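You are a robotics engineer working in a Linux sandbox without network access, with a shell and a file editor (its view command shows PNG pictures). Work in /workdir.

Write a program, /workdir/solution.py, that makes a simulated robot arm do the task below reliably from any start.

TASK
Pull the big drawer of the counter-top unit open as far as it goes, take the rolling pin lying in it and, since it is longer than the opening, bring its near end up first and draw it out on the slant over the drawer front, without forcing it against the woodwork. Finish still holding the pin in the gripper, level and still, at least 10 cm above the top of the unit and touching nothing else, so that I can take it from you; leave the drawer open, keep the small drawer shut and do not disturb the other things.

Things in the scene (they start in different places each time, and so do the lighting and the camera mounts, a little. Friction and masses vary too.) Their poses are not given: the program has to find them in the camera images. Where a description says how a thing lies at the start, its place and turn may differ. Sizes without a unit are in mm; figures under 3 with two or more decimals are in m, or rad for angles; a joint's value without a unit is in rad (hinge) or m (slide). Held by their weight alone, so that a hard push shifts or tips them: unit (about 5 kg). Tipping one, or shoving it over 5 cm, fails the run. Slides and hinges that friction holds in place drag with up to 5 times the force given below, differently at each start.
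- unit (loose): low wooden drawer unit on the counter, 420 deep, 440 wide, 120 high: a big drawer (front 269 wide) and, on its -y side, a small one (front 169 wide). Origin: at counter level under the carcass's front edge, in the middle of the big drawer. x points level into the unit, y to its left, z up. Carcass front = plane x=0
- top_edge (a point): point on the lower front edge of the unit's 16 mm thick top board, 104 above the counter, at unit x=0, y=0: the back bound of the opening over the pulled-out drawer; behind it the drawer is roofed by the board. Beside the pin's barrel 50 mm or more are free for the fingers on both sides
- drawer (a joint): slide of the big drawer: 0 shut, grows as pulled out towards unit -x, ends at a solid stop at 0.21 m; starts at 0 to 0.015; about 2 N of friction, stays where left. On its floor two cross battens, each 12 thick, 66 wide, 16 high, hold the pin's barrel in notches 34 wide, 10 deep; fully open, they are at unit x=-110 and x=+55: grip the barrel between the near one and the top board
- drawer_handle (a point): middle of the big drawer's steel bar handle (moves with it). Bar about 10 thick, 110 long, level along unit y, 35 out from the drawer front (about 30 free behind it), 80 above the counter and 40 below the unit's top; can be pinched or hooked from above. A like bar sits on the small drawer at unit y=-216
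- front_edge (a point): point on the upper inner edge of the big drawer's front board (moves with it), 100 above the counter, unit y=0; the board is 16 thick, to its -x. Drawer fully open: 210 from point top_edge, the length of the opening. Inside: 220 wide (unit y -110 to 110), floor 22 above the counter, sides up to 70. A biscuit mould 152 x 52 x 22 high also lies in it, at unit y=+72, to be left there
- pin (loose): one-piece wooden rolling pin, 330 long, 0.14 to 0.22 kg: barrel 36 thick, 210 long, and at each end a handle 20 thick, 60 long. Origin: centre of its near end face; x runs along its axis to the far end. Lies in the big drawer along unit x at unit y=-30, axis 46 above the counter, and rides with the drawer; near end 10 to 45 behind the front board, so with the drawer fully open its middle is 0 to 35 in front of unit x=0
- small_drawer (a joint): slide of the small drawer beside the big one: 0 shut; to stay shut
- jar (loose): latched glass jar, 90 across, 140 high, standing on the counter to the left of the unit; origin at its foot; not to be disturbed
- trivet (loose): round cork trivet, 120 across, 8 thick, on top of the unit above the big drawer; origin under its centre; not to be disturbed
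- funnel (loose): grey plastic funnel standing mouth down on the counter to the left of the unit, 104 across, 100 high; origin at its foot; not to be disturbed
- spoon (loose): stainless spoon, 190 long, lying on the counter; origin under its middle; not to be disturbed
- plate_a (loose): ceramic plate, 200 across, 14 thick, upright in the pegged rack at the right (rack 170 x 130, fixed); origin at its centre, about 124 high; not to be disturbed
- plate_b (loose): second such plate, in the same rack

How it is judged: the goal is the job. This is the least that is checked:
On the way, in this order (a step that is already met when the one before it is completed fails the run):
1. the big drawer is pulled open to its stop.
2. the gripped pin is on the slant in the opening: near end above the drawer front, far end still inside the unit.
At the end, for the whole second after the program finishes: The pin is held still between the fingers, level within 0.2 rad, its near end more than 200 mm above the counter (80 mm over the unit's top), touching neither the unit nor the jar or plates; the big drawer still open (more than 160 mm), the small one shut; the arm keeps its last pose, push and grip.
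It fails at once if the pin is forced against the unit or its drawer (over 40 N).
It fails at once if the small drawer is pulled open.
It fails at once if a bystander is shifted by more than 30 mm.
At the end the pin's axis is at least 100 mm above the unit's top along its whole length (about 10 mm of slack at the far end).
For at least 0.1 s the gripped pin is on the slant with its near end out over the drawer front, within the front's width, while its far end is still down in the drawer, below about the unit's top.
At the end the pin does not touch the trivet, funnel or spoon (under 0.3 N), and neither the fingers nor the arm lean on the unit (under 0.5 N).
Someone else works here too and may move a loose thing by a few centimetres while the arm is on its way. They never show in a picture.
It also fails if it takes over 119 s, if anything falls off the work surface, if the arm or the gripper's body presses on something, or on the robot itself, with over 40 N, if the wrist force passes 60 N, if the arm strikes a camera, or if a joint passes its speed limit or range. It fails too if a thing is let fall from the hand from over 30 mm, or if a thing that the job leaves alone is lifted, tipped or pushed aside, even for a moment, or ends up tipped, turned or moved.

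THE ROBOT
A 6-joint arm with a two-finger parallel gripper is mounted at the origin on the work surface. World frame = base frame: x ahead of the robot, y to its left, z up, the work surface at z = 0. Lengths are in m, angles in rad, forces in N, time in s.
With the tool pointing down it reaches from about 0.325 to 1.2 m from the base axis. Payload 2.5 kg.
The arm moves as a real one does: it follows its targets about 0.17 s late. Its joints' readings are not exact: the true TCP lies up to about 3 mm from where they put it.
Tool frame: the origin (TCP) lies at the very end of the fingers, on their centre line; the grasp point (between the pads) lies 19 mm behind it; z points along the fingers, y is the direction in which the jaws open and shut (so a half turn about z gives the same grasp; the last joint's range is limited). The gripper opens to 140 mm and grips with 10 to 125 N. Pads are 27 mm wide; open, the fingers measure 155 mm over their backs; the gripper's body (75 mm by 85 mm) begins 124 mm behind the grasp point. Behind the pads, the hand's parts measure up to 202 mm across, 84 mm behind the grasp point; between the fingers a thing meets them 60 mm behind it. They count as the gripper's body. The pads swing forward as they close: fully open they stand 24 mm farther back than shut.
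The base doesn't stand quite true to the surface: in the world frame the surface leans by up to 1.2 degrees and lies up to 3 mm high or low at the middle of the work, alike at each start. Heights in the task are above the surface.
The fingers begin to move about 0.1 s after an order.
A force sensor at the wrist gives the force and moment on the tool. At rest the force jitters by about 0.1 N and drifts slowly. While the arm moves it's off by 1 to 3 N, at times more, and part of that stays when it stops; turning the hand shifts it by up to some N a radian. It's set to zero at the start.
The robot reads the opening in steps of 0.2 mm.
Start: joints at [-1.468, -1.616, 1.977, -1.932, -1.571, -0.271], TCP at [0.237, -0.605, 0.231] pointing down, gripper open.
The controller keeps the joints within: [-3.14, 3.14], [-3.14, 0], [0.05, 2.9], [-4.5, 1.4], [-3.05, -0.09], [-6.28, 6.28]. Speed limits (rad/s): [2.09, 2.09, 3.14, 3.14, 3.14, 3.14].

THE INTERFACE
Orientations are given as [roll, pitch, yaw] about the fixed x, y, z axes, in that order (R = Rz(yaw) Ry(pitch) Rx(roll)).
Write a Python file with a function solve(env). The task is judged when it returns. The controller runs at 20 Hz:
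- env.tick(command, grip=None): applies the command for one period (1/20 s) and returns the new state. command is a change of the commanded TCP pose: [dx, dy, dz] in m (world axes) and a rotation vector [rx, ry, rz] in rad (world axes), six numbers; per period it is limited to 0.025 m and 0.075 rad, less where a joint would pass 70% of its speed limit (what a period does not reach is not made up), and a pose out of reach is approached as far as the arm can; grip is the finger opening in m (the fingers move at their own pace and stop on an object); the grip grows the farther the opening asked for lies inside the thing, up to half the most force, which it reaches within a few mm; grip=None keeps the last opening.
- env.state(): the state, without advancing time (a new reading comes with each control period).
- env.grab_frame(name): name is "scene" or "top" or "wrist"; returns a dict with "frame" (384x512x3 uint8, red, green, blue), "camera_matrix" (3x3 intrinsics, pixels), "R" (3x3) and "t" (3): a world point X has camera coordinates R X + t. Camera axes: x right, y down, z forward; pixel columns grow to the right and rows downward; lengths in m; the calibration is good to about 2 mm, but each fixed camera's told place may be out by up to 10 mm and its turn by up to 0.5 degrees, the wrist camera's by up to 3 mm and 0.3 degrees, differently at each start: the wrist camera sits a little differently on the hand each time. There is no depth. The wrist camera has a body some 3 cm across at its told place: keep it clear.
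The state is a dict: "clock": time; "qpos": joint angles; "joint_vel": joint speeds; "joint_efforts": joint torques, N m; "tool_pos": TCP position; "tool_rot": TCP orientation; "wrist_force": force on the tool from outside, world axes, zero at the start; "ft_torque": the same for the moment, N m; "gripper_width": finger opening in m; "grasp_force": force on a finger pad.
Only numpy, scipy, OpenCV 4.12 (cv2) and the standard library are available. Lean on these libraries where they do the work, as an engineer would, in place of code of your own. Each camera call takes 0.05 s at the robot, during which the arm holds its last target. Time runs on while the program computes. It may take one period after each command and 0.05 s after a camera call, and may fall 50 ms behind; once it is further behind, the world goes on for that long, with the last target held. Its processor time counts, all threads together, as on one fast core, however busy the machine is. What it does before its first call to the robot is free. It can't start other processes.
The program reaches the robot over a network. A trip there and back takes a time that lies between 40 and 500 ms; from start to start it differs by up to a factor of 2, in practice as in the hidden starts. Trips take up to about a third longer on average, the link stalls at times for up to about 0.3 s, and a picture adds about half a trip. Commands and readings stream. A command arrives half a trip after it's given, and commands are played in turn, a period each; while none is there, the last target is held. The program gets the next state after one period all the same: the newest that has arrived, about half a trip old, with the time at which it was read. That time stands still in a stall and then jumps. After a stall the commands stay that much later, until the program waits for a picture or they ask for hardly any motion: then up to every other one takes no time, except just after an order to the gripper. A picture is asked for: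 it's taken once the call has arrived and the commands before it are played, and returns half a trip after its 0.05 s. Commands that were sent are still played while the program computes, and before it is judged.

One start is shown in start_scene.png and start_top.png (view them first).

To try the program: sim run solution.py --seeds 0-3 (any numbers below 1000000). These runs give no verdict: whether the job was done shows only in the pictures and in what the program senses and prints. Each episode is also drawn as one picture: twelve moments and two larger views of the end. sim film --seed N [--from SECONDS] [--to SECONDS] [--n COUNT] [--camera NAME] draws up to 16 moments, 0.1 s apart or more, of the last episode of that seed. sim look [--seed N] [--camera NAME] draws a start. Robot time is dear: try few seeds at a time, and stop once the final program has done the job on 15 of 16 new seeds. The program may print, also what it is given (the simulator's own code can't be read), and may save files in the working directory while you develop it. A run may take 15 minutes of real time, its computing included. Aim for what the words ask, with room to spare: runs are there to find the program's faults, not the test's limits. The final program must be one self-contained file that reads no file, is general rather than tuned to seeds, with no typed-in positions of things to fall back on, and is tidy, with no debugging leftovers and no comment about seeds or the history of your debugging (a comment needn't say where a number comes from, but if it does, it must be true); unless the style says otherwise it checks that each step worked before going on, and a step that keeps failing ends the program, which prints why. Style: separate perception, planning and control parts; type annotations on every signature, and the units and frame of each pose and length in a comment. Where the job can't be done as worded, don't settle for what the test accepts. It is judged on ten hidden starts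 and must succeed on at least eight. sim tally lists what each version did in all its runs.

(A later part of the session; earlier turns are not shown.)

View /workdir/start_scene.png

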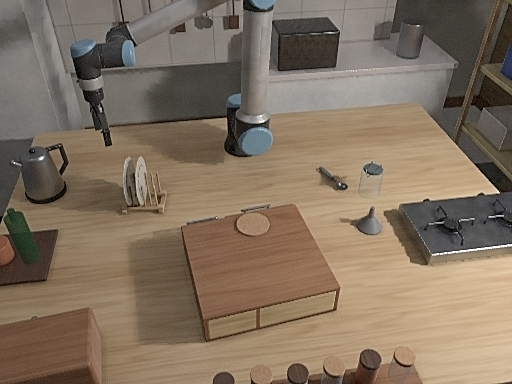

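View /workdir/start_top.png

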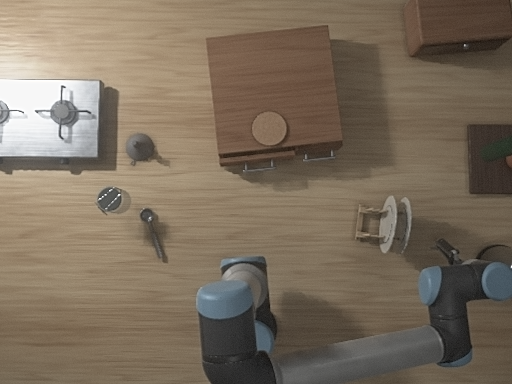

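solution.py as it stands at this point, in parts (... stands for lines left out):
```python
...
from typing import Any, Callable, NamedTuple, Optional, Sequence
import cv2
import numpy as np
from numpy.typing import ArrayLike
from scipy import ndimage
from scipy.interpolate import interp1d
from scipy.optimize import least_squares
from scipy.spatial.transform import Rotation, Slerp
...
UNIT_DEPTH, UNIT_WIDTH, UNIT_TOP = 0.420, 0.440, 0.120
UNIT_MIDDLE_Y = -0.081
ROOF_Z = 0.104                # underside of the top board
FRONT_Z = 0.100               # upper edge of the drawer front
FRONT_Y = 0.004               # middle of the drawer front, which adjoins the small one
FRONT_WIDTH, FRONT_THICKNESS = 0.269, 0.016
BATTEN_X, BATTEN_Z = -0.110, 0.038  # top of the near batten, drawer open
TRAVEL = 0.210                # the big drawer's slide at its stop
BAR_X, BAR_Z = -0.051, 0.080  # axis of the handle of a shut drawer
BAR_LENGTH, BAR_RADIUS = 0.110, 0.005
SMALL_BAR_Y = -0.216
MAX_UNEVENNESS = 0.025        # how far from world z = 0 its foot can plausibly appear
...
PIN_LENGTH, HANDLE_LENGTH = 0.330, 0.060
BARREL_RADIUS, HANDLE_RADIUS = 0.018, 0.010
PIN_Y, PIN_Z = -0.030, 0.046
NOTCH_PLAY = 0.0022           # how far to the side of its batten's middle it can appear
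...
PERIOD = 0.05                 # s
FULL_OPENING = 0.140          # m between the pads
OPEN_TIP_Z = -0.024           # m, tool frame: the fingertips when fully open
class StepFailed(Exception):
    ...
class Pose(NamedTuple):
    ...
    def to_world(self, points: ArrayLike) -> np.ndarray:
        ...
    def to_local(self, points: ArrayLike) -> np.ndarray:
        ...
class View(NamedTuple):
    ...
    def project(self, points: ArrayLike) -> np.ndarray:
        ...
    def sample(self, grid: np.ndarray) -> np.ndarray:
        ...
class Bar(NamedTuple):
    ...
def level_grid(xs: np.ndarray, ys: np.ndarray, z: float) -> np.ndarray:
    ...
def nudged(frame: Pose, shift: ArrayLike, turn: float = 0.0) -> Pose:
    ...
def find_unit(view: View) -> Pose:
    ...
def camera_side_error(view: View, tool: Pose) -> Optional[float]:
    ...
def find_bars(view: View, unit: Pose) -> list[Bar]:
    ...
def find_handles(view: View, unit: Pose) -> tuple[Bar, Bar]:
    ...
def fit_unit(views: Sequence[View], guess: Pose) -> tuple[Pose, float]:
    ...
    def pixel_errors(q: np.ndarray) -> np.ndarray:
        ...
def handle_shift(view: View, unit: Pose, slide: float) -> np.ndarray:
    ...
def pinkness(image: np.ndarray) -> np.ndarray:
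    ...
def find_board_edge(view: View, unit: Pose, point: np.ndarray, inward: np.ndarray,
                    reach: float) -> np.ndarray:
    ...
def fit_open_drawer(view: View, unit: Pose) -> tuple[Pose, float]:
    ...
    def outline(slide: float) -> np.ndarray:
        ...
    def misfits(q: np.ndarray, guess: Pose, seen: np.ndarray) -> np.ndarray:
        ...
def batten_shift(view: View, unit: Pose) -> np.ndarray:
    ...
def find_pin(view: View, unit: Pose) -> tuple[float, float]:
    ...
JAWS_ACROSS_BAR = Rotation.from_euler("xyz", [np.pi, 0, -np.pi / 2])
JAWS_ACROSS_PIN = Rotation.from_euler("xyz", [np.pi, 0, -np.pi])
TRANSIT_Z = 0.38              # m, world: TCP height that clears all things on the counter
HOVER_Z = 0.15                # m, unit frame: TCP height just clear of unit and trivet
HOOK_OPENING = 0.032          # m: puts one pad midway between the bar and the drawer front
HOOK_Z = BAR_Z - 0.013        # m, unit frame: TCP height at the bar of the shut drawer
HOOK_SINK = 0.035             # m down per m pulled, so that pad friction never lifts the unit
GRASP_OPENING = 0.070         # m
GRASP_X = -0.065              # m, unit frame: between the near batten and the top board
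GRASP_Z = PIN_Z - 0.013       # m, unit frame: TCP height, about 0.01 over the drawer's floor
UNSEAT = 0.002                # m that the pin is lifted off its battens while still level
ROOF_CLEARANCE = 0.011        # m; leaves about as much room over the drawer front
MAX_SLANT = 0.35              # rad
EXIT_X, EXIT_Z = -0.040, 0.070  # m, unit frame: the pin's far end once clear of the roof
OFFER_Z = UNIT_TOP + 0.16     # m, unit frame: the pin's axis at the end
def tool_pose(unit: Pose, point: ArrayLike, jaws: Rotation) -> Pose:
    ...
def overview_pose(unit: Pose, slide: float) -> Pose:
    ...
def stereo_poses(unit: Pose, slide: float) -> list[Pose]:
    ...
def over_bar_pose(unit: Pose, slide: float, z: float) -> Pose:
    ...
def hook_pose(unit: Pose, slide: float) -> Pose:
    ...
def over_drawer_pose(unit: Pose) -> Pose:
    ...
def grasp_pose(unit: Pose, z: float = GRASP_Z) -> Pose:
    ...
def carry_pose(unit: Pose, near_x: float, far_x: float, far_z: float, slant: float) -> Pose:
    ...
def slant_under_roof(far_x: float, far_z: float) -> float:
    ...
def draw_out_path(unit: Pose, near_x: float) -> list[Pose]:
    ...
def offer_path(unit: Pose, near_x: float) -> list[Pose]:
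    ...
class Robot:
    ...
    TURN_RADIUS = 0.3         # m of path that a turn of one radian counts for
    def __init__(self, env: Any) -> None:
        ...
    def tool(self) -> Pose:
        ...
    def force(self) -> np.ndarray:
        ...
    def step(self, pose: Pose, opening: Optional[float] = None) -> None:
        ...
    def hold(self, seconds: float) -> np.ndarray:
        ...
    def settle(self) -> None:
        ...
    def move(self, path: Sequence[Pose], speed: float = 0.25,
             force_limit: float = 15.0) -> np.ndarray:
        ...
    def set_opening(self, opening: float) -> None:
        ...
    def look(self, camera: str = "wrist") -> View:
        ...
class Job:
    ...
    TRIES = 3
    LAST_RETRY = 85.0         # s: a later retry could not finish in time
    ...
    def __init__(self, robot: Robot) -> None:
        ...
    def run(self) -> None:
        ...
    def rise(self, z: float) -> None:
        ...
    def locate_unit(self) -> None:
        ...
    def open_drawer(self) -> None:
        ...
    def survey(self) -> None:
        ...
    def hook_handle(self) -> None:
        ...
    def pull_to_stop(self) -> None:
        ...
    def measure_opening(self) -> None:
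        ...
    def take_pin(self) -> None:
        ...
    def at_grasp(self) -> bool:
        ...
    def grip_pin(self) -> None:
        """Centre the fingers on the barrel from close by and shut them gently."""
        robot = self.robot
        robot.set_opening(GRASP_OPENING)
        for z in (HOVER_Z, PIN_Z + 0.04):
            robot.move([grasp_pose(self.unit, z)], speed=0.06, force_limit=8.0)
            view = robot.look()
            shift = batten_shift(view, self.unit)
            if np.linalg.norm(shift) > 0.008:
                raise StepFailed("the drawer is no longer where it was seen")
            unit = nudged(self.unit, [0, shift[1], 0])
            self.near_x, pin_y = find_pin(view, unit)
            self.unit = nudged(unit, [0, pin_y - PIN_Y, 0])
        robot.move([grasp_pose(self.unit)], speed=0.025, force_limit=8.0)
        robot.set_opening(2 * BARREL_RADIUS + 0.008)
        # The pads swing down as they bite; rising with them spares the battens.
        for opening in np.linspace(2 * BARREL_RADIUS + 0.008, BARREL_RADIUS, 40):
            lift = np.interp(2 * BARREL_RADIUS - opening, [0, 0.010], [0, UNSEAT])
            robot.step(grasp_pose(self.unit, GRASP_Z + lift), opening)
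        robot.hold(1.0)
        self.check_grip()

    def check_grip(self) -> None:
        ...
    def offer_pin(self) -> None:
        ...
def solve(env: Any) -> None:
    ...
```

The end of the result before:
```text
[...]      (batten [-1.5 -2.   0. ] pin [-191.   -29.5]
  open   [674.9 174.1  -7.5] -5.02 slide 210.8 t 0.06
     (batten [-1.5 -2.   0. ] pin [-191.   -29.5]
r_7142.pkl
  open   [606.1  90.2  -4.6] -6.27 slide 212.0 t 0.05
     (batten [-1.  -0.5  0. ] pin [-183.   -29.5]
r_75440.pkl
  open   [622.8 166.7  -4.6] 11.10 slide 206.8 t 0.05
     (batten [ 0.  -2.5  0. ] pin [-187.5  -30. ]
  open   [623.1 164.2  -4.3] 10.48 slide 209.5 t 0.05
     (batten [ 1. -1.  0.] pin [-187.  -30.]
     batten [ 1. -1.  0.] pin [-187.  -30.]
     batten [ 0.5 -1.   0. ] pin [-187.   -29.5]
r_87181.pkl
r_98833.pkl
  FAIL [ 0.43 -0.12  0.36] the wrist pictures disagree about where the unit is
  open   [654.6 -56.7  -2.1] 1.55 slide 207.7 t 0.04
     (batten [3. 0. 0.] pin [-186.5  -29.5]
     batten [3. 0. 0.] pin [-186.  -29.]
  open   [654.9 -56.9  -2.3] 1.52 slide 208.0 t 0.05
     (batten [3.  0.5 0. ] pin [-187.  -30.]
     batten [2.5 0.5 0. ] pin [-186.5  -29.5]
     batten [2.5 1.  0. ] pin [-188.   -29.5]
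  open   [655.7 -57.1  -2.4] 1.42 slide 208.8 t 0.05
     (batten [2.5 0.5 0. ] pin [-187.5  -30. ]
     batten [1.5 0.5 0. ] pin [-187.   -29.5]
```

```bash
cd /workdir; sed -i 's/np.linalg.norm(shift) > 0.008/np.linalg.norm(shift) > 0.010/' solution.py; cat solution.py dev/rec.py > dev/run.py; sim run dev/run.py --seeds 2-3; sim run dev/run.py --seeds 5-6
```

```bash
cd /workdir; cat solution.py | sed -n '1,330p'
```

```bash
cd /workdir; cat solution.py | sed -n '331,$p'
```

```text
seed 2: ran (70.17 s, 0.22 s of it while the program computed)
  peaks (forces smoothed over 0.04 s; joint_speed as a share of its limit): {'wrist_N': 13.37, 'joint_speed': 0.41}
  printed:
    0.0 find_unit ([589.3, 10.8, 0.0], [0.0, 0.0, -10.0])
    6.0 fit_unit [([575.6, 6.5, 5.8], [0.0, 0.0, -10.12]), 11.4]
    10.7 fit_unit [([575.7, 9.3, -0.7], [0.0, 0.0, -9.76]), 10.9]
    13.7 handle_shift [1.3, 1.6, -0.0]
    15.9 handle_shift [0.0, 0.9, -0.0]
    35.8 batten_shift [-1.0, -2.5, 0.0]
    35.8 fit_open_drawer [([577.9, 9.5, -4.9], [0.0, 0.0, -9.5]), 211.6]
    39.0 batten_shift [-1.0, 0.0, 0.0]
    39.0 find_pin [-179.0, -29.5]
    41.5 batten_shift [-1.5, -0.5, 0.0]
    41.5 find_pin [-179.0, -29.5]
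    48.6 grip 0.032412 61.3 [-0.3 -0.3 -2.2]
    59.7 grip 0.032412 61.4 [-0.1 -0.1 -2. ]
    66.7 grip 0.032412 61.4 [-0.5 -0.2 -2.3]
    The pin is ready to be taken.
    pull med/max 3.9 13.0 Fz 3.1
    carry dev [1.3 1.1 1.2]
    log 87181
seed 3: ran (61.43 s, 0.25 s of it while the program computed)
  peaks (forces smoothed over 0.04 s; joint_speed as a share of its limit): {'wrist_N': 16.33, 'joint_speed': 0.44}
  printed:
    0.0 find_unit ([657.3, -67.6, 0.0], [0.0, 0.0, 2.0])
    5.3 fit_unit [([650.5, -52.2, -9.2], [0.0, 0.0, 2.34]), 0.4]
    9.1 fit_unit [([653.7, -55.5, 2.0], [0.0, 0.0, 1.81]), 1.8]
    11.5 handle_shift [-0.3, -0.5, -0.0]
    13.3 handle_shift [-0.1, 0.5, -0.0]
    31.4 batten_shift [-1.5, -1.0, 0.0]
    31.4 fit_open_drawer [([655.3, -56.8, -2.5], [0.0, 0.0, 1.58]), 213.0]
    34.0 batten_shift [-2.5, 0.5, 0.0]
    34.0 find_pin [-192.5, -29.5]
    36.1 batten_shift [-2.5, 0.0, 0.0]
    36.1 find_pin [-193.0, -29.5]
    42.5 grip 0.032412 61.3 [-0.1 -0.4 -2.2]
    52.6 grip 0.032412 61.3 [-0.3 -0.  -2.1]
    58.9 grip 0.032412 61.3 [ 0.1 -0.4 -2.1]
    The pin is ready to be taken.
    pull med/max 7.1 16.3 Fz 7.7
    carry dev [1.2 1.3 1.2]
    log 98833
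seed 2 drawn, picture: /workdir/pics/film_20_2.png
seed 3 drawn, picture: /workdir/pics/film_20_3.png
2 run
seed 5: ran (69.93 s, 0.26 s of it while the program computed)
  peaks (forces smoothed over 0.04 s; joint_speed as a share of its limit): {'wrist_N': 12.22, 'joint_speed': 0.38}
  printed:
    0.0 find_unit ([666.1, 162.9, 0.0], [0.0, 0.0, -4.0])
    6.7 fit_unit [([679.7, 167.6, -4.9], [0.0, 0.0, -5.44]), 1.9]
    11.5 fit_unit [([678.9, 168.2, -4.2], [0.0, 0.0, -5.23]), 0.9]
    14.3 handle_shift [-0.3, -0.5, -0.0]
    16.6 handle_shift [0.1, 1.4, -0.0]
    35.8 batten_shift [-4.5, 1.5, 0.0]
    35.8 fit_open_drawer [([677.2, 172.7, -7.5], [0.0, 0.0, -5.12]), 211.8]
    39.1 batten_shift [-2.0, -1.0, 0.0]
    39.1 find_pin [-192.0, -30.0]
    41.6 batten_shift [-2.0, 0.0, 0.0]
    41.6 find_pin [-192.0, -30.0]
    48.7 grip 0.032634 61.4 [ 0.5 -0.3 -1.3]
    59.5 grip 0.032634 61.4 [ 0.6 -0.7 -1.5]
    66.4 grip 0.032634 61.4 [ 0.8 -0.6 -1.3]
    The pin is ready to be taken.
    pull med/max 3.8 11.8 Fz 2.9
    carry dev [1.2 2.2 1.2]
    log 68320
seed 6: ran (61.81 s, 0.17 s of it while the program computed)
  peaks (forces smoothed over 0.04 s; joint_speed as a share of its limit): {'wrist_N': 13.86, 'joint_speed': 0.42}
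  printed:
    0.0 find_unit ([636.0, 30.3, 0.0], [0.0, 0.0, -2.0])
    5.6 fit_unit [([635.3, 38.1, 5.0], [0.0, 0.0, -2.8]), 16.1]
    9.3 fit_unit [([634.9, 36.9, 2.0], [0.0, 0.0, -2.67]), 15.2]
    11.8 handle_shift [0.2, 1.5, -0.0]
    13.6 handle_shift [0.2, -0.1, -0.0]
    30.8 batten_shift [0.0, -1.5, 0.0]
    30.8 fit_open_drawer [([637.0, 36.2, -2.1], [0.0, 0.0, -2.98]), 210.9]
    33.4 batten_shift [-0.5, 0.5, 0.0]
    33.4 find_pin [-175.5, -30.0]
    35.5 batten_shift [-1.5, 0.0, 0.0]
    35.5 find_pin [-176.0, -30.0]
    42.0 grip 0.03219 61.3 [-0.3 -0.5 -1.5]
    52.9 grip 0.03219 61.3 [-0.2 -0.5 -1.6]
    59.2 grip 0.03219 61.3 [-0.1 -0.5 -1.2]
    The pin is ready to be taken.
    pull med/max 3.3 13.4 Fz 3.4
    carry dev [1.3 1.4 1.3]
    log 14831
seed 5 drawn, picture: /workdir/pics/film_22_5.png
seed 6 drawn, picture: /workdir/pics/film_22_6.png
2 run
```

```text
"""Open the unit's big drawer and draw the rolling pin out of it on the slant.

Lengths are in m, angles in rad, forces in N and times in s. Frames:
  world: the robot's base, z up.
  unit:  origin on the counter under the carcass front, in the middle of the big
         drawer; x into the unit, y to its left, z up.
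  tool:  origin at the TCP, z along the fingers, y along the jaws' travel; the
         wrist camera sits on the +x side.
"""
from typing import Any, Callable, NamedTuple, Optional, Sequence

import cv2
import numpy as np
from numpy.typing import ArrayLike
from scipy import ndimage
from scipy.interpolate import interp1d
from scipy.optimize import least_squares
from scipy.spatial.transform import Rotation, Slerp

# The unit (m; coordinates in the unit frame).
UNIT_DEPTH, UNIT_WIDTH, UNIT_TOP = 0.420, 0.440, 0.120
UNIT_MIDDLE_Y = -0.081
ROOF_Z = 0.104                # underside of the top board
FRONT_Z = 0.100               # upper edge of the drawer front
FRONT_Y = 0.004               # middle of the drawer front, which adjoins the small one
FRONT_WIDTH, FRONT_THICKNESS = 0.269, 0.016
BATTEN_X, BATTEN_Z = -0.110, 0.038  # top of the near batten, drawer open
TRAVEL = 0.210                # the big drawer's slide at its stop
BAR_X, BAR_Z = -0.051, 0.080  # axis of the handle of a shut drawer
BAR_LENGTH, BAR_RADIUS = 0.110, 0.005
SMALL_BAR_Y = -0.216
MAX_UNEVENNESS = 0.025        # how far from world z = 0 its foot can plausibly appear

# The pin (m; PIN_Y and PIN_Z are its resting axis in the unit frame).
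PIN_LENGTH, HANDLE_LENGTH = 0.330, 0.060
BARREL_RADIUS, HANDLE_RADIUS = 0.018, 0.010
PIN_Y, PIN_Z = -0.030, 0.046
NOTCH_PLAY = 0.0022           # how far to the side of its batten's middle it can appear

# The robot.
PERIOD = 0.05                 # s
FULL_OPENING = 0.140          # m between the pads
OPEN_TIP_Z = -0.024           # m, tool frame: the fingertips when fully open


class StepFailed(Exception):
    """A step did not have the effect that it should have had."""


class Pose(NamedTuple):
    """A frame: its origin (m, world) and its orientation in the world."""

    pos: np.ndarray
    rot: Rotation

    def to_world(self, points: ArrayLike) -> np.ndarray:
        """Points (m) from this frame to the world."""
        return np.asarray(points) @ self.rot.as_matrix().T + self.pos

    def to_local(self, points: ArrayLike) -> np.ndarray:
        """Points (m) from the world to this frame."""
        return (np.asarray(points) - self.pos) @ self.rot.as_matrix()


# --------------------------------------------------------------------------
# Perception
# --------------------------------------------------------------------------

class View(NamedTuple):
    """An RGB picture, its intrinsics (pixels) and the camera's world pose."""

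    image: np.ndarray
    intrinsics: np.ndarray
    camera: Pose

    def project(self, points: ArrayLike) -> np.ndarray:
        """Pixels (column, row) of points (m, world)."""
        rays = self.camera.to_local(points) @ self.intrinsics.T
        return rays[..., :2] / rays[..., 2:]

    def sample(self, grid: np.ndarray) -> np.ndarray:
        """The image resampled on a 2-D grid of points (m, world)."""
        return cv2.remap(self.image, self.project(grid).astype(np.float32), None,
                         cv2.INTER_LINEAR, borderMode=cv2.BORDER_REPLICATE)


class Bar(NamedTuple):
    """A handle bar: its middle (m, world) and its direction (world)."""

    middle: np.ndarray
    direction: np.ndarray


def level_grid(xs: np.ndarray, ys: np.ndarray, z: float) -> np.ndarray:
    """Points (m, in the arguments' frame) with x down the rows, y along them."""
    return np.stack(np.broadcast_arrays(xs[:, None], ys[None, :], z), axis=-1)


def nudged(frame: Pose, shift: ArrayLike, turn: float = 0.0) -> Pose:
    """A frame shifted (m, in its own axes) and turned about its own z."""
    return Pose(frame.to_world(shift), frame.rot * Rotation.from_euler("z", turn))


def find_unit(view: View) -> Pose:
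    """Rough unit frame from above: a rectangle redder than all its surroundings."""
    cell = 0.005                                 # m per grid cell
    half_x, half_y = round(UNIT_DEPTH / 2 / cell), round(UNIT_WIDTH / 2 / cell)
    gap, front_gap = 3, 14                       # cells; the latter clears the handles
    smooth = cv2.GaussianBlur(view.image, (0, 0), 0.7) + 4
    redness = view._replace(image=np.log(smooth[..., 0] / smooth[..., 1]))
    span = np.arange(-0.65, 0.65, cell)          # m, about the middle of the arm's reach
    grid = level_grid(span, span, UNIT_TOP)
    best_score, best = 0.015, None
    for yaw in np.radians(np.arange(-44, 45, 2)):
        frame = Pose(np.array([0.76, 0.0, 0.0]), Rotation.from_euler("z", yaw))
        plan = redness.sample(frame.to_world(grid))
        rows = cv2.blur(plan, (2 * half_y - gap, 5))
        columns = cv2.blur(plan, (5, 2 * half_x - gap))
        sides = [np.roll(rows, half_x - gap, 0) - np.roll(rows, half_x + front_gap, 0),
                 np.roll(rows, gap - half_x, 0) - np.roll(rows, -gap - half_x, 0),
                 np.roll(columns, half_y - gap, 1) - np.roll(columns, half_y + gap, 1),
                 np.roll(columns, gap - half_y, 1) - np.roll(columns, -gap - half_y, 1)]
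        score = np.minimum(np.mean(sides, axis=0), 2 * np.min(sides, axis=0))
        peak = np.unravel_index(score.argmax(), score.shape)
        if score[peak] > best_score:
            origin = grid[peak] - [UNIT_DEPTH / 2, UNIT_MIDDLE_Y, UNIT_TOP]
            best_score, best = score[peak], Pose(frame.to_world(origin), frame.rot)
    if best is None:
        raise StepFailed("the unit is not in the top picture")
    return best


def camera_side_error(view: View, tool: Pose) -> Optional[float]:
    """How far (m, tool y) the fully open fingertips appear off centre; None if unseen."""
    across = np.arange(-0.007, 0.007, 0.0001)    # m, outwards from a tip's nominal place
    edges = []
    for side in (-1, 1):
        ys = side * (FULL_OPENING / 2 + across)
        grid = level_grid(np.linspace(-0.008, 0.010, 19), ys, OPEN_TIP_Z)
        profile = np.median(view.sample(tool.to_world(grid))[..., 0], axis=0)
        edges.append(ys[ndimage.gaussian_filter1d(profile, 5, order=1).argmin()])
    if abs(edges[1] - edges[0] - FULL_OPENING) > 0.006:
        return None
    return float(np.mean(edges))


def find_bars(view: View, unit: Pose) -> list[Bar]:
    """Thin stripes of a handle's length that are bluer than the wood, clearest first."""
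    grid = level_grid(np.arange(-0.36, 0.06, 0.001), np.arange(-0.40, 0.19, 0.001), BAR_Z)
    plan = view.sample(unit.to_world(grid))      # one cell per mm
    blueness = cv2.blur(plan[..., 2] / (plan[..., 0] + 10), (5, 3))
    ridge = blueness - np.maximum(np.roll(blueness, 11, 0), np.roll(blueness, -11, 0))
    piece = cv2.blur(ridge.clip(0), (37, 3))     # a third of a bar
    thirds = [np.roll(piece, shift, 1) for shift in (-37, 0, 37)]
    beyond = np.maximum(np.roll(piece, -82, 1), np.roll(piece, 82, 1))
    score = np.minimum(np.mean(thirds, axis=0), 2 * np.min(thirds, axis=0)) - beyond
    peaks = np.argwhere((score > 0.025) & (score == ndimage.maximum_filter(score, (25, 111))))
    bars = []
    for row, column in peaks[np.argsort(-score[tuple(peaks.T)])]:
        window = np.s_[max(row - 10, 0):row + 11, max(column - 70, 0):column + 71]
        # Measured against the outer side only, where there are no posts.
        contrast = (blueness - np.roll(blueness, 11, 0))[window]
        weights = np.clip(4 * contrast / np.median(contrast.max(axis=0)) - 1.5, 0, 1).ravel()
        points = grid[window].reshape(-1, 3)
        slope = np.polyfit(points[:, 1], points[:, 0], 1, w=np.sqrt(weights))[0]
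        bars.append(Bar(unit.to_world(np.average(points, axis=0, weights=weights)),
                        unit.rot.apply([slope, 1, 0]) / np.hypot(slope, 1)))
    return bars


def find_handles(view: View, unit: Pose) -> tuple[Bar, Bar]:
    """The big and the small drawer's bars, known by how they lie to each other."""
    bars = find_bars(view, unit)
    for big in bars:
        for small in bars:
            left = (big.direction + small.direction) / 2
            apart = small.middle - big.middle    # m, world
            slide = np.cross(apart, left)[2]     # m, along unit x
            if abs(apart @ left - SMALL_BAR_Y) < 0.015 and -0.015 < slide < TRAVEL + 0.02:
                return big, small
    raise StepFailed("the two drawer handles are not in the wrist picture")


def fit_unit(views: Sequence[View], guess: Pose) -> tuple[Pose, float]:
    """The unit frame and the big drawer's slide (m), triangulated from the handles."""
    sightings = [find_handles(view, guess) for view in views]
    ends = np.array([[-BAR_LENGTH / 2], [BAR_LENGTH / 2]])

    def pixel_errors(q: np.ndarray) -> np.ndarray:
        """q: shift (m) and turn of the unit in the guessed frame, then the slide (m)."""
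        unit = nudged(guess, q[:3], q[3])
        middles = np.array([[BAR_X - q[4], 0, BAR_Z], [BAR_X, SMALL_BAR_Y, BAR_Z]])
        return np.ravel([view.project(unit.to_world(middle + ends * [0, 1, 0]))
                         - view.project(bar.middle + ends * bar.direction)
                         for view, bars in zip(views, sightings)
                         for middle, bar in zip(middles, bars)])

    fit = least_squares(pixel_errors, np.zeros(5))
    unit = nudged(guess, fit.x[:3], fit.x[3])
    if np.abs(fit.fun).max() > 3 or abs(unit.pos[2]) > MAX_UNEVENNESS:
        raise StepFailed("the wrist pictures disagree about where the unit is")
    return unit, float(fit.x[4])


def handle_shift(view: View, unit: Pose, slide: float) -> np.ndarray:
    """How far (m, unit frame) the big drawer's bar is from where it is expected."""
    shifts = [unit.to_local(bar.middle) - [BAR_X - slide, 0, BAR_Z]
              for bar in find_bars(view, unit)]
    if not shifts:
        raise StepFailed("the handle is not in the wrist picture")
    return min(shifts, key=np.linalg.norm)


def pinkness(image: np.ndarray) -> np.ndarray:
    """A hue that shadows hardly change: highest on the unit's boards and battens."""
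    return np.log(image + 4) @ [1.0, -1.5, 0.5]


def find_board_edge(view: View, unit: Pose, point: np.ndarray, inward: np.ndarray,
                    reach: float) -> np.ndarray:
    """A board's edge (m, world) within reach (m) of a point (m, unit frame).

    inward is the level direction (unit frame) in which the board lies from its edge.
    """
    cell = 0.00025                               # m
    line = point + np.outer(np.arange(-reach, reach, cell), inward)
    along = np.outer(np.linspace(-0.005, 0.005, 11), np.cross(inward, [0, 0, 1]))
    colours = view.sample(unit.to_world(line + along[:, None])).mean(axis=0)
    reddening = ndimage.gaussian_filter1d(pinkness(colours), 0.002 / cell, order=1)
    sharpness = ndimage.gaussian_filter1d(colours, 0.0007 / cell, axis=0, order=1)
    return unit.to_world(line[(reddening ** 3 * np.linalg.norm(sharpness, axis=1)).argmax()])


def fit_open_drawer(view: View, unit: Pose) -> tuple[Pose, float]:
    """The unit frame and the slide (m), from the outlines of drawer front and top board."""
    def outline(slide: float) -> np.ndarray:
        """Rows of an edge point (m) and the direction into its board, unit frame."""
        return np.array(
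            [[-slide - FRONT_THICKNESS, y, FRONT_Z, 1, 0, 0]
             for y in (-0.11, -0.09, -0.07, -0.01, 0.01, 0.07, 0.09, 0.11)]
            + [[0, y, ROOF_Z, 1, 0, 0] for y in np.linspace(-0.10, 0.03, 8)]
            + [[-slide - FRONT_THICKNESS / 2, FRONT_Y + side * FRONT_WIDTH / 2,
                FRONT_Z, 0, -side, 0]
               for side in (-1, 1)])

    def misfits(q: np.ndarray, guess: Pose, seen: np.ndarray) -> np.ndarray:
        """Gaps (m) between the outline and the lines of sight to points (m, world)."""
        frame, model = nudged(guess, q[:3], q[3]), outline(q[4])
        eye = frame.to_local(view.camera.pos)
        rays = frame.to_local(seen) - eye
        hits = eye + rays * (model[:, 2:3] - eye[2]) / rays[:, 2:]
        return np.sum((hits - model[:, :3]) * model[:, 3:], axis=1)

    # The batten rides with the drawer, so it tells closely where to look for the front.
    shift = batten_shift(view, unit)
    roof_x = np.median([unit.to_local(find_board_edge(view, unit, row[:3], row[3:], 0.04))[0]
                        for row in outline(TRAVEL) if row[2] == ROOF_Z])
    unit, slide = nudged(unit, [roof_x, shift[1], 0]), TRAVEL + roof_x - shift[0]
    for reach in (0.009, 0.007, 0.005):
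        seen = np.array([find_board_edge(view, unit, row[:3], row[3:], reach)
                         for row in outline(slide)])
        fit = least_squares(misfits, np.r_[0, 0, 0, 0, slide], args=(unit, seen),
                            loss="soft_l1", f_scale=0.0005)
        unit, slide = nudged(unit, fit.x[:3], fit.x[3]), float(fit.x[4])
    if np.quantile(np.abs(fit.fun), 0.75) > 0.0015 or abs(unit.pos[2]) > MAX_UNEVENNESS:
        raise StepFailed("the open drawer is not in the wrist picture")
    return unit, slide


def batten_shift(view: View, unit: Pose) -> np.ndarray:
    """How far (m, unit frame) the near batten's two ends are from where they should be."""
    span = np.arange(-0.07, 0.07, 0.0005)        # m; two cells per mm
    hue = pinkness(view.sample(unit.to_world(level_grid(BATTEN_X + span, PIN_Y + span, BATTEN_Z))))
    patch = cv2.blur(hue, (29, 23))
    spot = (patch - np.maximum(np.roll(patch, 30, 0), np.roll(patch, -30, 0))).clip(0)
    score = np.sqrt(np.roll(spot, 51, 1) * np.roll(spot, -51, 1))
    if score.max() < 0.01:
        raise StepFailed("the pin's batten is not in the wrist picture")
    row, column = np.unravel_index(score.argmax(), score.shape)
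    return np.array([span[row], span[column], 0.0])


def find_pin(view: View, unit: Pose) -> tuple[float, float]:
    """Unit x and y (m) of the pin's near end, from its outline in light and shade."""
    cell = 0.0005                                # m
    handle, barrel, neck = (round(size / cell)
                            for size in (HANDLE_RADIUS, BARREL_RADIUS, HANDLE_LENGTH))
    sides, ends = np.zeros((2, 2 * neck + 40, 2 * barrel + 1), np.float32)
    sides[:neck, [barrel - handle, barrel + handle]] = sides[neck:, [0, -1]] = 1
    ends[0, barrel - handle:barrel + handle + 1] = ends[neck] = 1
    xs = np.arange(0.003 - TRAVEL, -0.012, cell)
    ys = PIN_Y + cell * np.arange(-barrel - 12, barrel + 13)
    shade = np.log(view.sample(unit.to_world(level_grid(xs, ys, PIN_Z)))[..., 1] + 4)
    scores = []
    for template, order in ((sides, (0, 1)), (ends, (1, 0))):
        edges = np.sqrt(np.abs(ndimage.gaussian_filter(shade, 1.5, order=order)))
        scores.append(cv2.matchTemplate(edges, template / template.sum(), cv2.TM_CCORR))
    axis_ys = ys[barrel:-barrel]
    score = np.minimum(np.sum(scores, axis=0), np.abs(axis_ys - PIN_Y) < NOTCH_PLAY)
    row, column = np.unravel_index(score.argmax(), score.shape)
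    if scores[1][row, column] < 1.5 * np.median(scores[1]):
        raise StepFailed("the pin is not in its notches")
    return float(xs[row]), float(axis_ys[column])


# --------------------------------------------------------------------------
# Planning
# --------------------------------------------------------------------------

# Tool orientations in the unit frame, both pointing down.
JAWS_ACROSS_BAR = Rotation.from_euler("xyz", [np.pi, 0, -np.pi / 2])
JAWS_ACROSS_PIN = Rotation.from_euler("xyz", [np.pi, 0, -np.pi])

TRANSIT_Z = 0.38              # m, world: TCP height that clears all things on the counter
HOVER_Z = 0.15                # m, unit frame: TCP height just clear of unit and trivet
HOOK_OPENING = 0.032          # m: puts one pad midway between the bar and the drawer front
HOOK_Z = BAR_Z - 0.013        # m, unit frame: TCP height at the bar of the shut drawer
HOOK_SINK = 0.035             # m down per m pulled, so that pad friction never lifts the unit
GRASP_OPENING = 0.070         # m
GRASP_X = -0.065              # m, unit frame: between the near batten and the top board
GRASP_Z = PIN_Z - 0.013       # m, unit frame: TCP height, about 0.01 over the drawer's floor
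UNSEAT = 0.002                # m that the pin is lifted off its battens while still level
ROOF_CLEARANCE = 0.011        # m; leaves about as much room over the drawer front
MAX_SLANT = 0.35              # rad
EXIT_X, EXIT_Z = -0.040, 0.070  # m, unit frame: the pin's far end once clear of the roof
OFFER_Z = UNIT_TOP + 0.16     # m, unit frame: the pin's axis at the end


def tool_pose(unit: Pose, point: ArrayLike, jaws: Rotation) -> Pose:
    """World pose of the TCP for a point (m) and an orientation in the unit frame."""
```

```text
    return Pose(unit.to_world(point), unit.rot * jaws)


def overview_pose(unit: Pose, slide: float) -> Pose:
    """TCP pose (world) that shows both handles, at slide (m), even if the unit has moved."""
    return tool_pose(unit, [BAR_X - 0.7 * slide, -0.06, TRANSIT_Z + 0.12], JAWS_ACROSS_BAR)


def stereo_poses(unit: Pose, slide: float) -> list[Pose]:
    """Two TCP poses (world) that show both handles with the drawer out by slide (m)."""
    return [tool_pose(unit, [BAR_X - out, -0.06, TRANSIT_Z], JAWS_ACROSS_BAR)
            for out in (slide - 0.09, max(slide, 0.09))]


def over_bar_pose(unit: Pose, slide: float, z: float) -> Pose:
    """TCP pose (world) at unit z (m), centred on the big drawer's bar at slide (m)."""
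    return tool_pose(unit, [BAR_X - slide, 0, z], JAWS_ACROSS_BAR)


def hook_pose(unit: Pose, slide: float) -> Pose:
    """TCP pose (world) with a pad on either side of the bar at slide (m)."""
    return over_bar_pose(unit, slide, HOOK_Z - HOOK_SINK * slide)


def over_drawer_pose(unit: Pose) -> Pose:
    """TCP pose (world) that shows the whole opening of the pulled-out drawer."""
    return tool_pose(unit, [-0.085, PIN_Y, HOVER_Z + 0.05], JAWS_ACROSS_PIN)


def grasp_pose(unit: Pose, z: float = GRASP_Z) -> Pose:
    """TCP pose (world) centred on the pin's barrel, at unit z (m)."""
    return tool_pose(unit, [GRASP_X, PIN_Y, z], JAWS_ACROSS_PIN)


def carry_pose(unit: Pose, near_x: float, far_x: float, far_z: float, slant: float) -> Pose:
    """TCP pose (world) that puts the held pin's far end at unit far_x, far_z (m).

    near_x (m, unit frame) is where the near end lay when the pin was gripped;
    slant is the angle by which that end is raised.
    """
    tilt = Rotation.from_euler("y", slant)
    far_to_tcp = tilt.apply([GRASP_X - near_x - PIN_LENGTH, 0, GRASP_Z - PIN_Z])
    return tool_pose(unit, far_to_tcp + [far_x, PIN_Y, far_z], tilt * JAWS_ACROSS_PIN)


def slant_under_roof(far_x: float, far_z: float) -> float:
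    """Steepest slant that keeps clear of the top board, for a far end (m, unit frame)."""
    bearing = np.arctan2(ROOF_Z - far_z, far_x)
    margin = np.arcsin((BARREL_RADIUS + ROOF_CLEARANCE) / np.hypot(far_x, ROOF_Z - far_z))
    return float(min(bearing - margin, MAX_SLANT))


def draw_out_path(unit: Pose, near_x: float) -> list[Pose]:
    """TCP poses (world): raise the near end about the far one, then draw the pin out."""
    start_x, low_z = near_x + PIN_LENGTH, PIN_Z + UNSEAT
    path = [carry_pose(unit, near_x, start_x, low_z, slant)
            for slant in np.linspace(0, slant_under_roof(start_x, low_z), 6)]
    for far_x in np.linspace(start_x, EXIT_X, 25)[1:]:
        far_z = np.interp(far_x, [EXIT_X, 0.08], [EXIT_Z, low_z])
        path.append(carry_pose(unit, near_x, far_x, far_z, slant_under_roof(far_x, far_z)))
    return path


def offer_path(unit: Pose, near_x: float) -> list[Pose]:
    """TCP poses (world): lift the freed pin above the unit, then level it there."""
    return [carry_pose(unit, near_x, EXIT_X, UNIT_TOP + 0.06, MAX_SLANT),
            carry_pose(unit, near_x, PIN_LENGTH - TRAVEL, OFFER_Z, 0.0)]


# --------------------------------------------------------------------------
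# Control
# --------------------------------------------------------------------------

class Robot:
    """Streams smooth TCP motions, watches the wrist force and takes pictures."""

    TURN_RADIUS = 0.3         # m of path that a turn of one radian counts for

    def __init__(self, env: Any) -> None:
        self.env = env
        self.state = env.state()
        self.target = self.tool()                # commanded TCP pose, world
        self.camera_errors: list[float] = []     # m, tool y

    def tool(self) -> Pose:
        """The measured TCP pose (world)."""
        return Pose(np.array(self.state["tool_pos"]),
                    Rotation.from_euler("xyz", self.state["tool_rot"]))

    def force(self) -> np.ndarray:
        """The latest force on the tool (N, world)."""
        return np.array(self.state["wrist_force"])

    def step(self, pose: Pose, opening: Optional[float] = None) -> None:
        """Command a TCP pose (world) and a finger opening (m) for one period."""
        turn = (pose.rot * self.target.rot.inv()).as_rotvec()
        self.state = self.env.tick(np.r_[pose.pos - self.target.pos, turn], opening)
        self.target = pose

    def hold(self, seconds: float) -> np.ndarray:
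        """Keep still; returns the mean force on the tool (N, world)."""
        forces = []
        for _ in range(round(seconds / PERIOD)):
            self.step(self.target)
            forces.append(self.force())
        return np.mean(forces, axis=0)

    def settle(self) -> None:
        """Wait until the readings show the arm at rest on its target, give or take its flex."""
        for _ in range(round(3 / PERIOD)):
            self.step(self.target)
            if (np.linalg.norm(self.tool().pos - self.target.pos) < 0.004
                    and np.abs(self.state["joint_vel"]).max() < 0.004):
                return
        raise StepFailed("the arm does not come to rest on its target")

    def move(self, path: Sequence[Pose], speed: float = 0.25,
             force_limit: float = 15.0) -> np.ndarray:
        """Pass through TCP poses (world) at a mean speed (m/s) and come to rest.

        Retraces its way and fails if the force changes by more than force_limit.
        Returns the forces (N, world) felt on the way.
        """
        poses = [self.target, *path]
        points = np.array([pose.pos for pose in poses])
        rots = Rotation.concatenate([pose.rot for pose in poses])
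        legs = np.maximum(np.linalg.norm(np.diff(points, axis=0), axis=1),
                          (rots[1:] * rots[:-1].inv()).magnitude() * self.TURN_RADIUS)
        knots = np.r_[0, np.cumsum(legs + 1e-6)]
        ticks = round(max(knots[-1] / speed, 0.5) / PERIOD)
        along = knots[-1] * (1 - np.cos(np.linspace(0, np.pi, ticks + 1)[1:])) / 2
        stream = [Pose(*pair) for pair in zip(interp1d(knots, points, axis=0)(along),
                                              Slerp(knots, rots)(along))]
        forces = [self.force()]
        for index, pose in enumerate(stream):
            self.step(pose)
            forces.append(self.force())
            if np.linalg.norm(forces[-1] - forces[0]) > force_limit:
                for earlier in stream[index::-1]:
                    self.step(earlier)
                self.settle()
                raise StepFailed("the hand met something on its way")
        self.settle()
        return np.array(forces)

    def set_opening(self, opening: float) -> None:
        """Move the free fingers to an opening (m)."""
        for _ in range(round(4 / PERIOD)):
            self.step(self.target, opening)
            if abs(self.state["gripper_width"] - opening) < 0.001:
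                return
        raise StepFailed("the fingers do not reach their opening")

    def look(self, camera: str = "wrist") -> View:
        """Take a picture; the wrist camera's place is corrected by the fingertips."""
        shot = self.env.grab_frame(camera)
        rot = Rotation.from_matrix(shot["R"]).inv()
        pos = -rot.apply(np.array(shot["t"]))    # m, world
        view = View(shot["frame"].astype(np.float32), np.array(shot["camera_matrix"]),
                    Pose(pos, rot))
        if camera != "wrist":
            return view
        if self.state["gripper_width"] > FULL_OPENING - 0.001:
            error = camera_side_error(view, self.tool())
            if error is not None:
                self.camera_errors.append(error)
        shift = self.target.rot.apply([0, np.median(self.camera_errors or [0.0]), 0])
        return view._replace(camera=Pose(pos - shift, rot))


class Job:
    """The steps of the job, and what is known about the unit and the pin so far."""

    TRIES = 3
    LAST_RETRY = 85.0         # s: a later retry could not finish in time

    unit: Pose                # the unit frame, world
    near_x: float             # m, unit frame: the resting pin's near end

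    def __init__(self, robot: Robot) -> None:
        self.robot = robot
        self.slide = 0.0      # m: how far the big drawer is out
        self.drag = 0.0       # N: the drawer's friction

    def run(self) -> None:
        """Do the steps in turn, giving each a few tries."""
        steps: list[tuple[str, Callable[[], None]]] = [
            ("finding the unit", self.locate_unit),
            ("opening the drawer", self.open_drawer),
            ("drawing out the pin", self.take_pin),
            ("holding up the pin", self.offer_pin)]
        for name, step in steps:
            for attempt in range(1, self.TRIES + 1):
                try:
                    step()
                    break
                except StepFailed as reason:
                    if attempt == self.TRIES or self.robot.state["clock"] > self.LAST_RETRY:
                        raise StepFailed(f"{name}: {reason}") from reason
                    print(f"Trying again, {name}: {reason}")

    def rise(self, z: float) -> None:
        """Go straight up to a TCP height (m, world), if well below it."""
        pos, rot = self.robot.target
        if pos[2] < z - 0.02:
            self.robot.move([Pose(np.r_[pos[:2], z], rot)], speed=0.15)

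    def locate_unit(self) -> None:
        """Find the unit roughly, with the top camera."""
        self.unit = find_unit(self.robot.look("top"))

    def open_drawer(self) -> None:
        """Pull the big drawer out and see that the opening has its full length."""
        self.rise(TRANSIT_Z)
        self.survey()
        self.hook_handle()
        self.pull_to_stop()
        self.measure_opening()
        if self.slide < TRAVEL - 0.007:
            raise StepFailed(f"the drawer is out by only {self.slide:.3f} m")

    def survey(self) -> None:
        """Measure the unit's frame and the slide: one wide picture, then a stereo pair."""
        robot = self.robot
        robot.step(robot.target, FULL_OPENING)
        robot.move([overview_pose(self.unit, self.slide)])
        self.unit, self.slide = fit_unit([robot.look()], self.unit)
        views = []
        for pose in stereo_poses(self.unit, self.slide):
            robot.move([pose], speed=0.2)
            views.append(robot.look())
        self.unit, self.slide = fit_unit(views, self.unit)

    def hook_handle(self) -> None:
        """Lower the fingers on both sides of the bar, checking that it stays put."""
        robot = self.robot
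        robot.step(robot.target, HOOK_OPENING)
        for z, speed in ((HOVER_Z, 0.2), (FRONT_Z + 0.012, 0.05)):
            robot.move([over_bar_pose(self.unit, self.slide, z)], speed)
            robot.set_opening(HOOK_OPENING)
            shift = handle_shift(robot.look(), self.unit, self.slide)
            self.unit = nudged(self.unit, shift)
            if abs(shift[0]) > 0.004 or abs(shift[1]) > 0.008:
                raise StepFailed("the handle is no longer where it was seen")
        robot.move([hook_pose(self.unit, self.slide)], speed=0.025, force_limit=8.0)

    def pull_to_stop(self) -> None:
        """Draw the bar out with the rear pad, creeping at last until the stop is felt."""
        robot = self.robot
        inward = self.unit.rot.apply([1, 0, 0])
        at_stop = TRAVEL + HOOK_OPENING / 2 - BAR_RADIUS   # m: the hand leads the bar
        creep = np.arange(at_stop - 0.005, at_stop + 0.008, 0.002 * PERIOD)
        unloaded = robot.hold(0.2)
        forces = robot.move([hook_pose(self.unit, creep[0])], speed=0.04, force_limit=30.0)
        self.drag = max(self.drag, np.median((forces[len(forces) // 2:] - unloaded) @ inward))
        for travel in creep:
            robot.step(hook_pose(self.unit, travel))
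            if (robot.force() - unloaded) @ inward > self.drag + 3.0:
                break
        self.slide = TRAVEL
        robot.move([hook_pose(self.unit, TRAVEL)], speed=0.03, force_limit=np.inf)
        robot.move([over_bar_pose(self.unit, TRAVEL, HOVER_Z)], speed=0.08)

    def measure_opening(self) -> None:
        """From over the open drawer, measure the unit's frame and the slide anew."""
        self.robot.step(self.robot.target, FULL_OPENING)
        self.robot.move([over_drawer_pose(self.unit)])
        self.robot.set_opening(FULL_OPENING)
        unit, self.slide = fit_open_drawer(self.robot.look(), self.unit)
        # The counter leans, and the pin lies between the places of the two height readings.
        self.unit = nudged(unit, [0, 0, (self.unit.pos[2] - unit.pos[2]) / 2])

    def take_pin(self) -> None:
        """Grip the pin and draw it out; if that fails, lay it back and look again."""
        robot = self.robot
        try:
            self.grip_pin()
            robot.move(draw_out_path(self.unit, self.near_x), speed=0.025, force_limit=10.0)
        except StepFailed:
            if robot.state["grasp_force"] > 1.0 and not self.at_grasp():
                raise
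            robot.set_opening(GRASP_OPENING)
            self.rise(HOVER_Z)
            self.measure_opening()
            raise

    def at_grasp(self) -> bool:
        """Whether the hand is where the pin rests in its notches."""
        return np.linalg.norm(self.robot.tool().pos - grasp_pose(self.unit).pos) < 0.005

    def grip_pin(self) -> None:
        """Centre the fingers on the barrel from close by and shut them gently."""
        robot = self.robot
        robot.set_opening(GRASP_OPENING)
        for z in (HOVER_Z, PIN_Z + 0.04):
            robot.move([grasp_pose(self.unit, z)], speed=0.06, force_limit=8.0)
            view = robot.look()
            shift = batten_shift(view, self.unit)
            if np.linalg.norm(shift) > 0.010:
                raise StepFailed("the drawer is no longer where it was seen")
            unit = nudged(self.unit, [0, shift[1], 0])
            self.near_x, pin_y = find_pin(view, unit)
            self.unit = nudged(unit, [0, pin_y - PIN_Y, 0])
        robot.move([grasp_pose(self.unit)], speed=0.025, force_limit=8.0)
        robot.set_opening(2 * BARREL_RADIUS + 0.008)
        # The pads swing down as they bite; rising with them spares the battens.
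        for opening in np.linspace(2 * BARREL_RADIUS + 0.008, BARREL_RADIUS, 40):
            lift = np.interp(2 * BARREL_RADIUS - opening, [0, 0.010], [0, UNSEAT])
            robot.step(grasp_pose(self.unit, GRASP_Z + lift), opening)
        robot.hold(1.0)
        self.check_grip()

    def check_grip(self) -> None:
        """Fail unless the pads press on something as thick as the barrel."""
        width, force = self.robot.state["gripper_width"], self.robot.state["grasp_force"]
        if abs(width - 2 * BARREL_RADIUS) > 0.006 or force < 15.0:
            raise StepFailed(f"the pin is not held (opening {width:.3f} m, {force:.0f} N)")

    def offer_pin(self) -> None:
        """Hold the pin level and still, well above the unit."""
        self.check_grip()
        for pose in offer_path(self.unit, self.near_x):
            self.robot.move([pose], speed=0.07, force_limit=10.0)
        self.robot.hold(1.0)
        self.check_grip()


def solve(env: Any) -> None:
    """Open the drawer, draw the pin out and hold it up to be taken."""
    try:
        Job(Robot(env)).run()
    except StepFailed as reason:
        print(f"Stopped while {reason}")
    else:
        print("The pin is ready to be taken.")
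```

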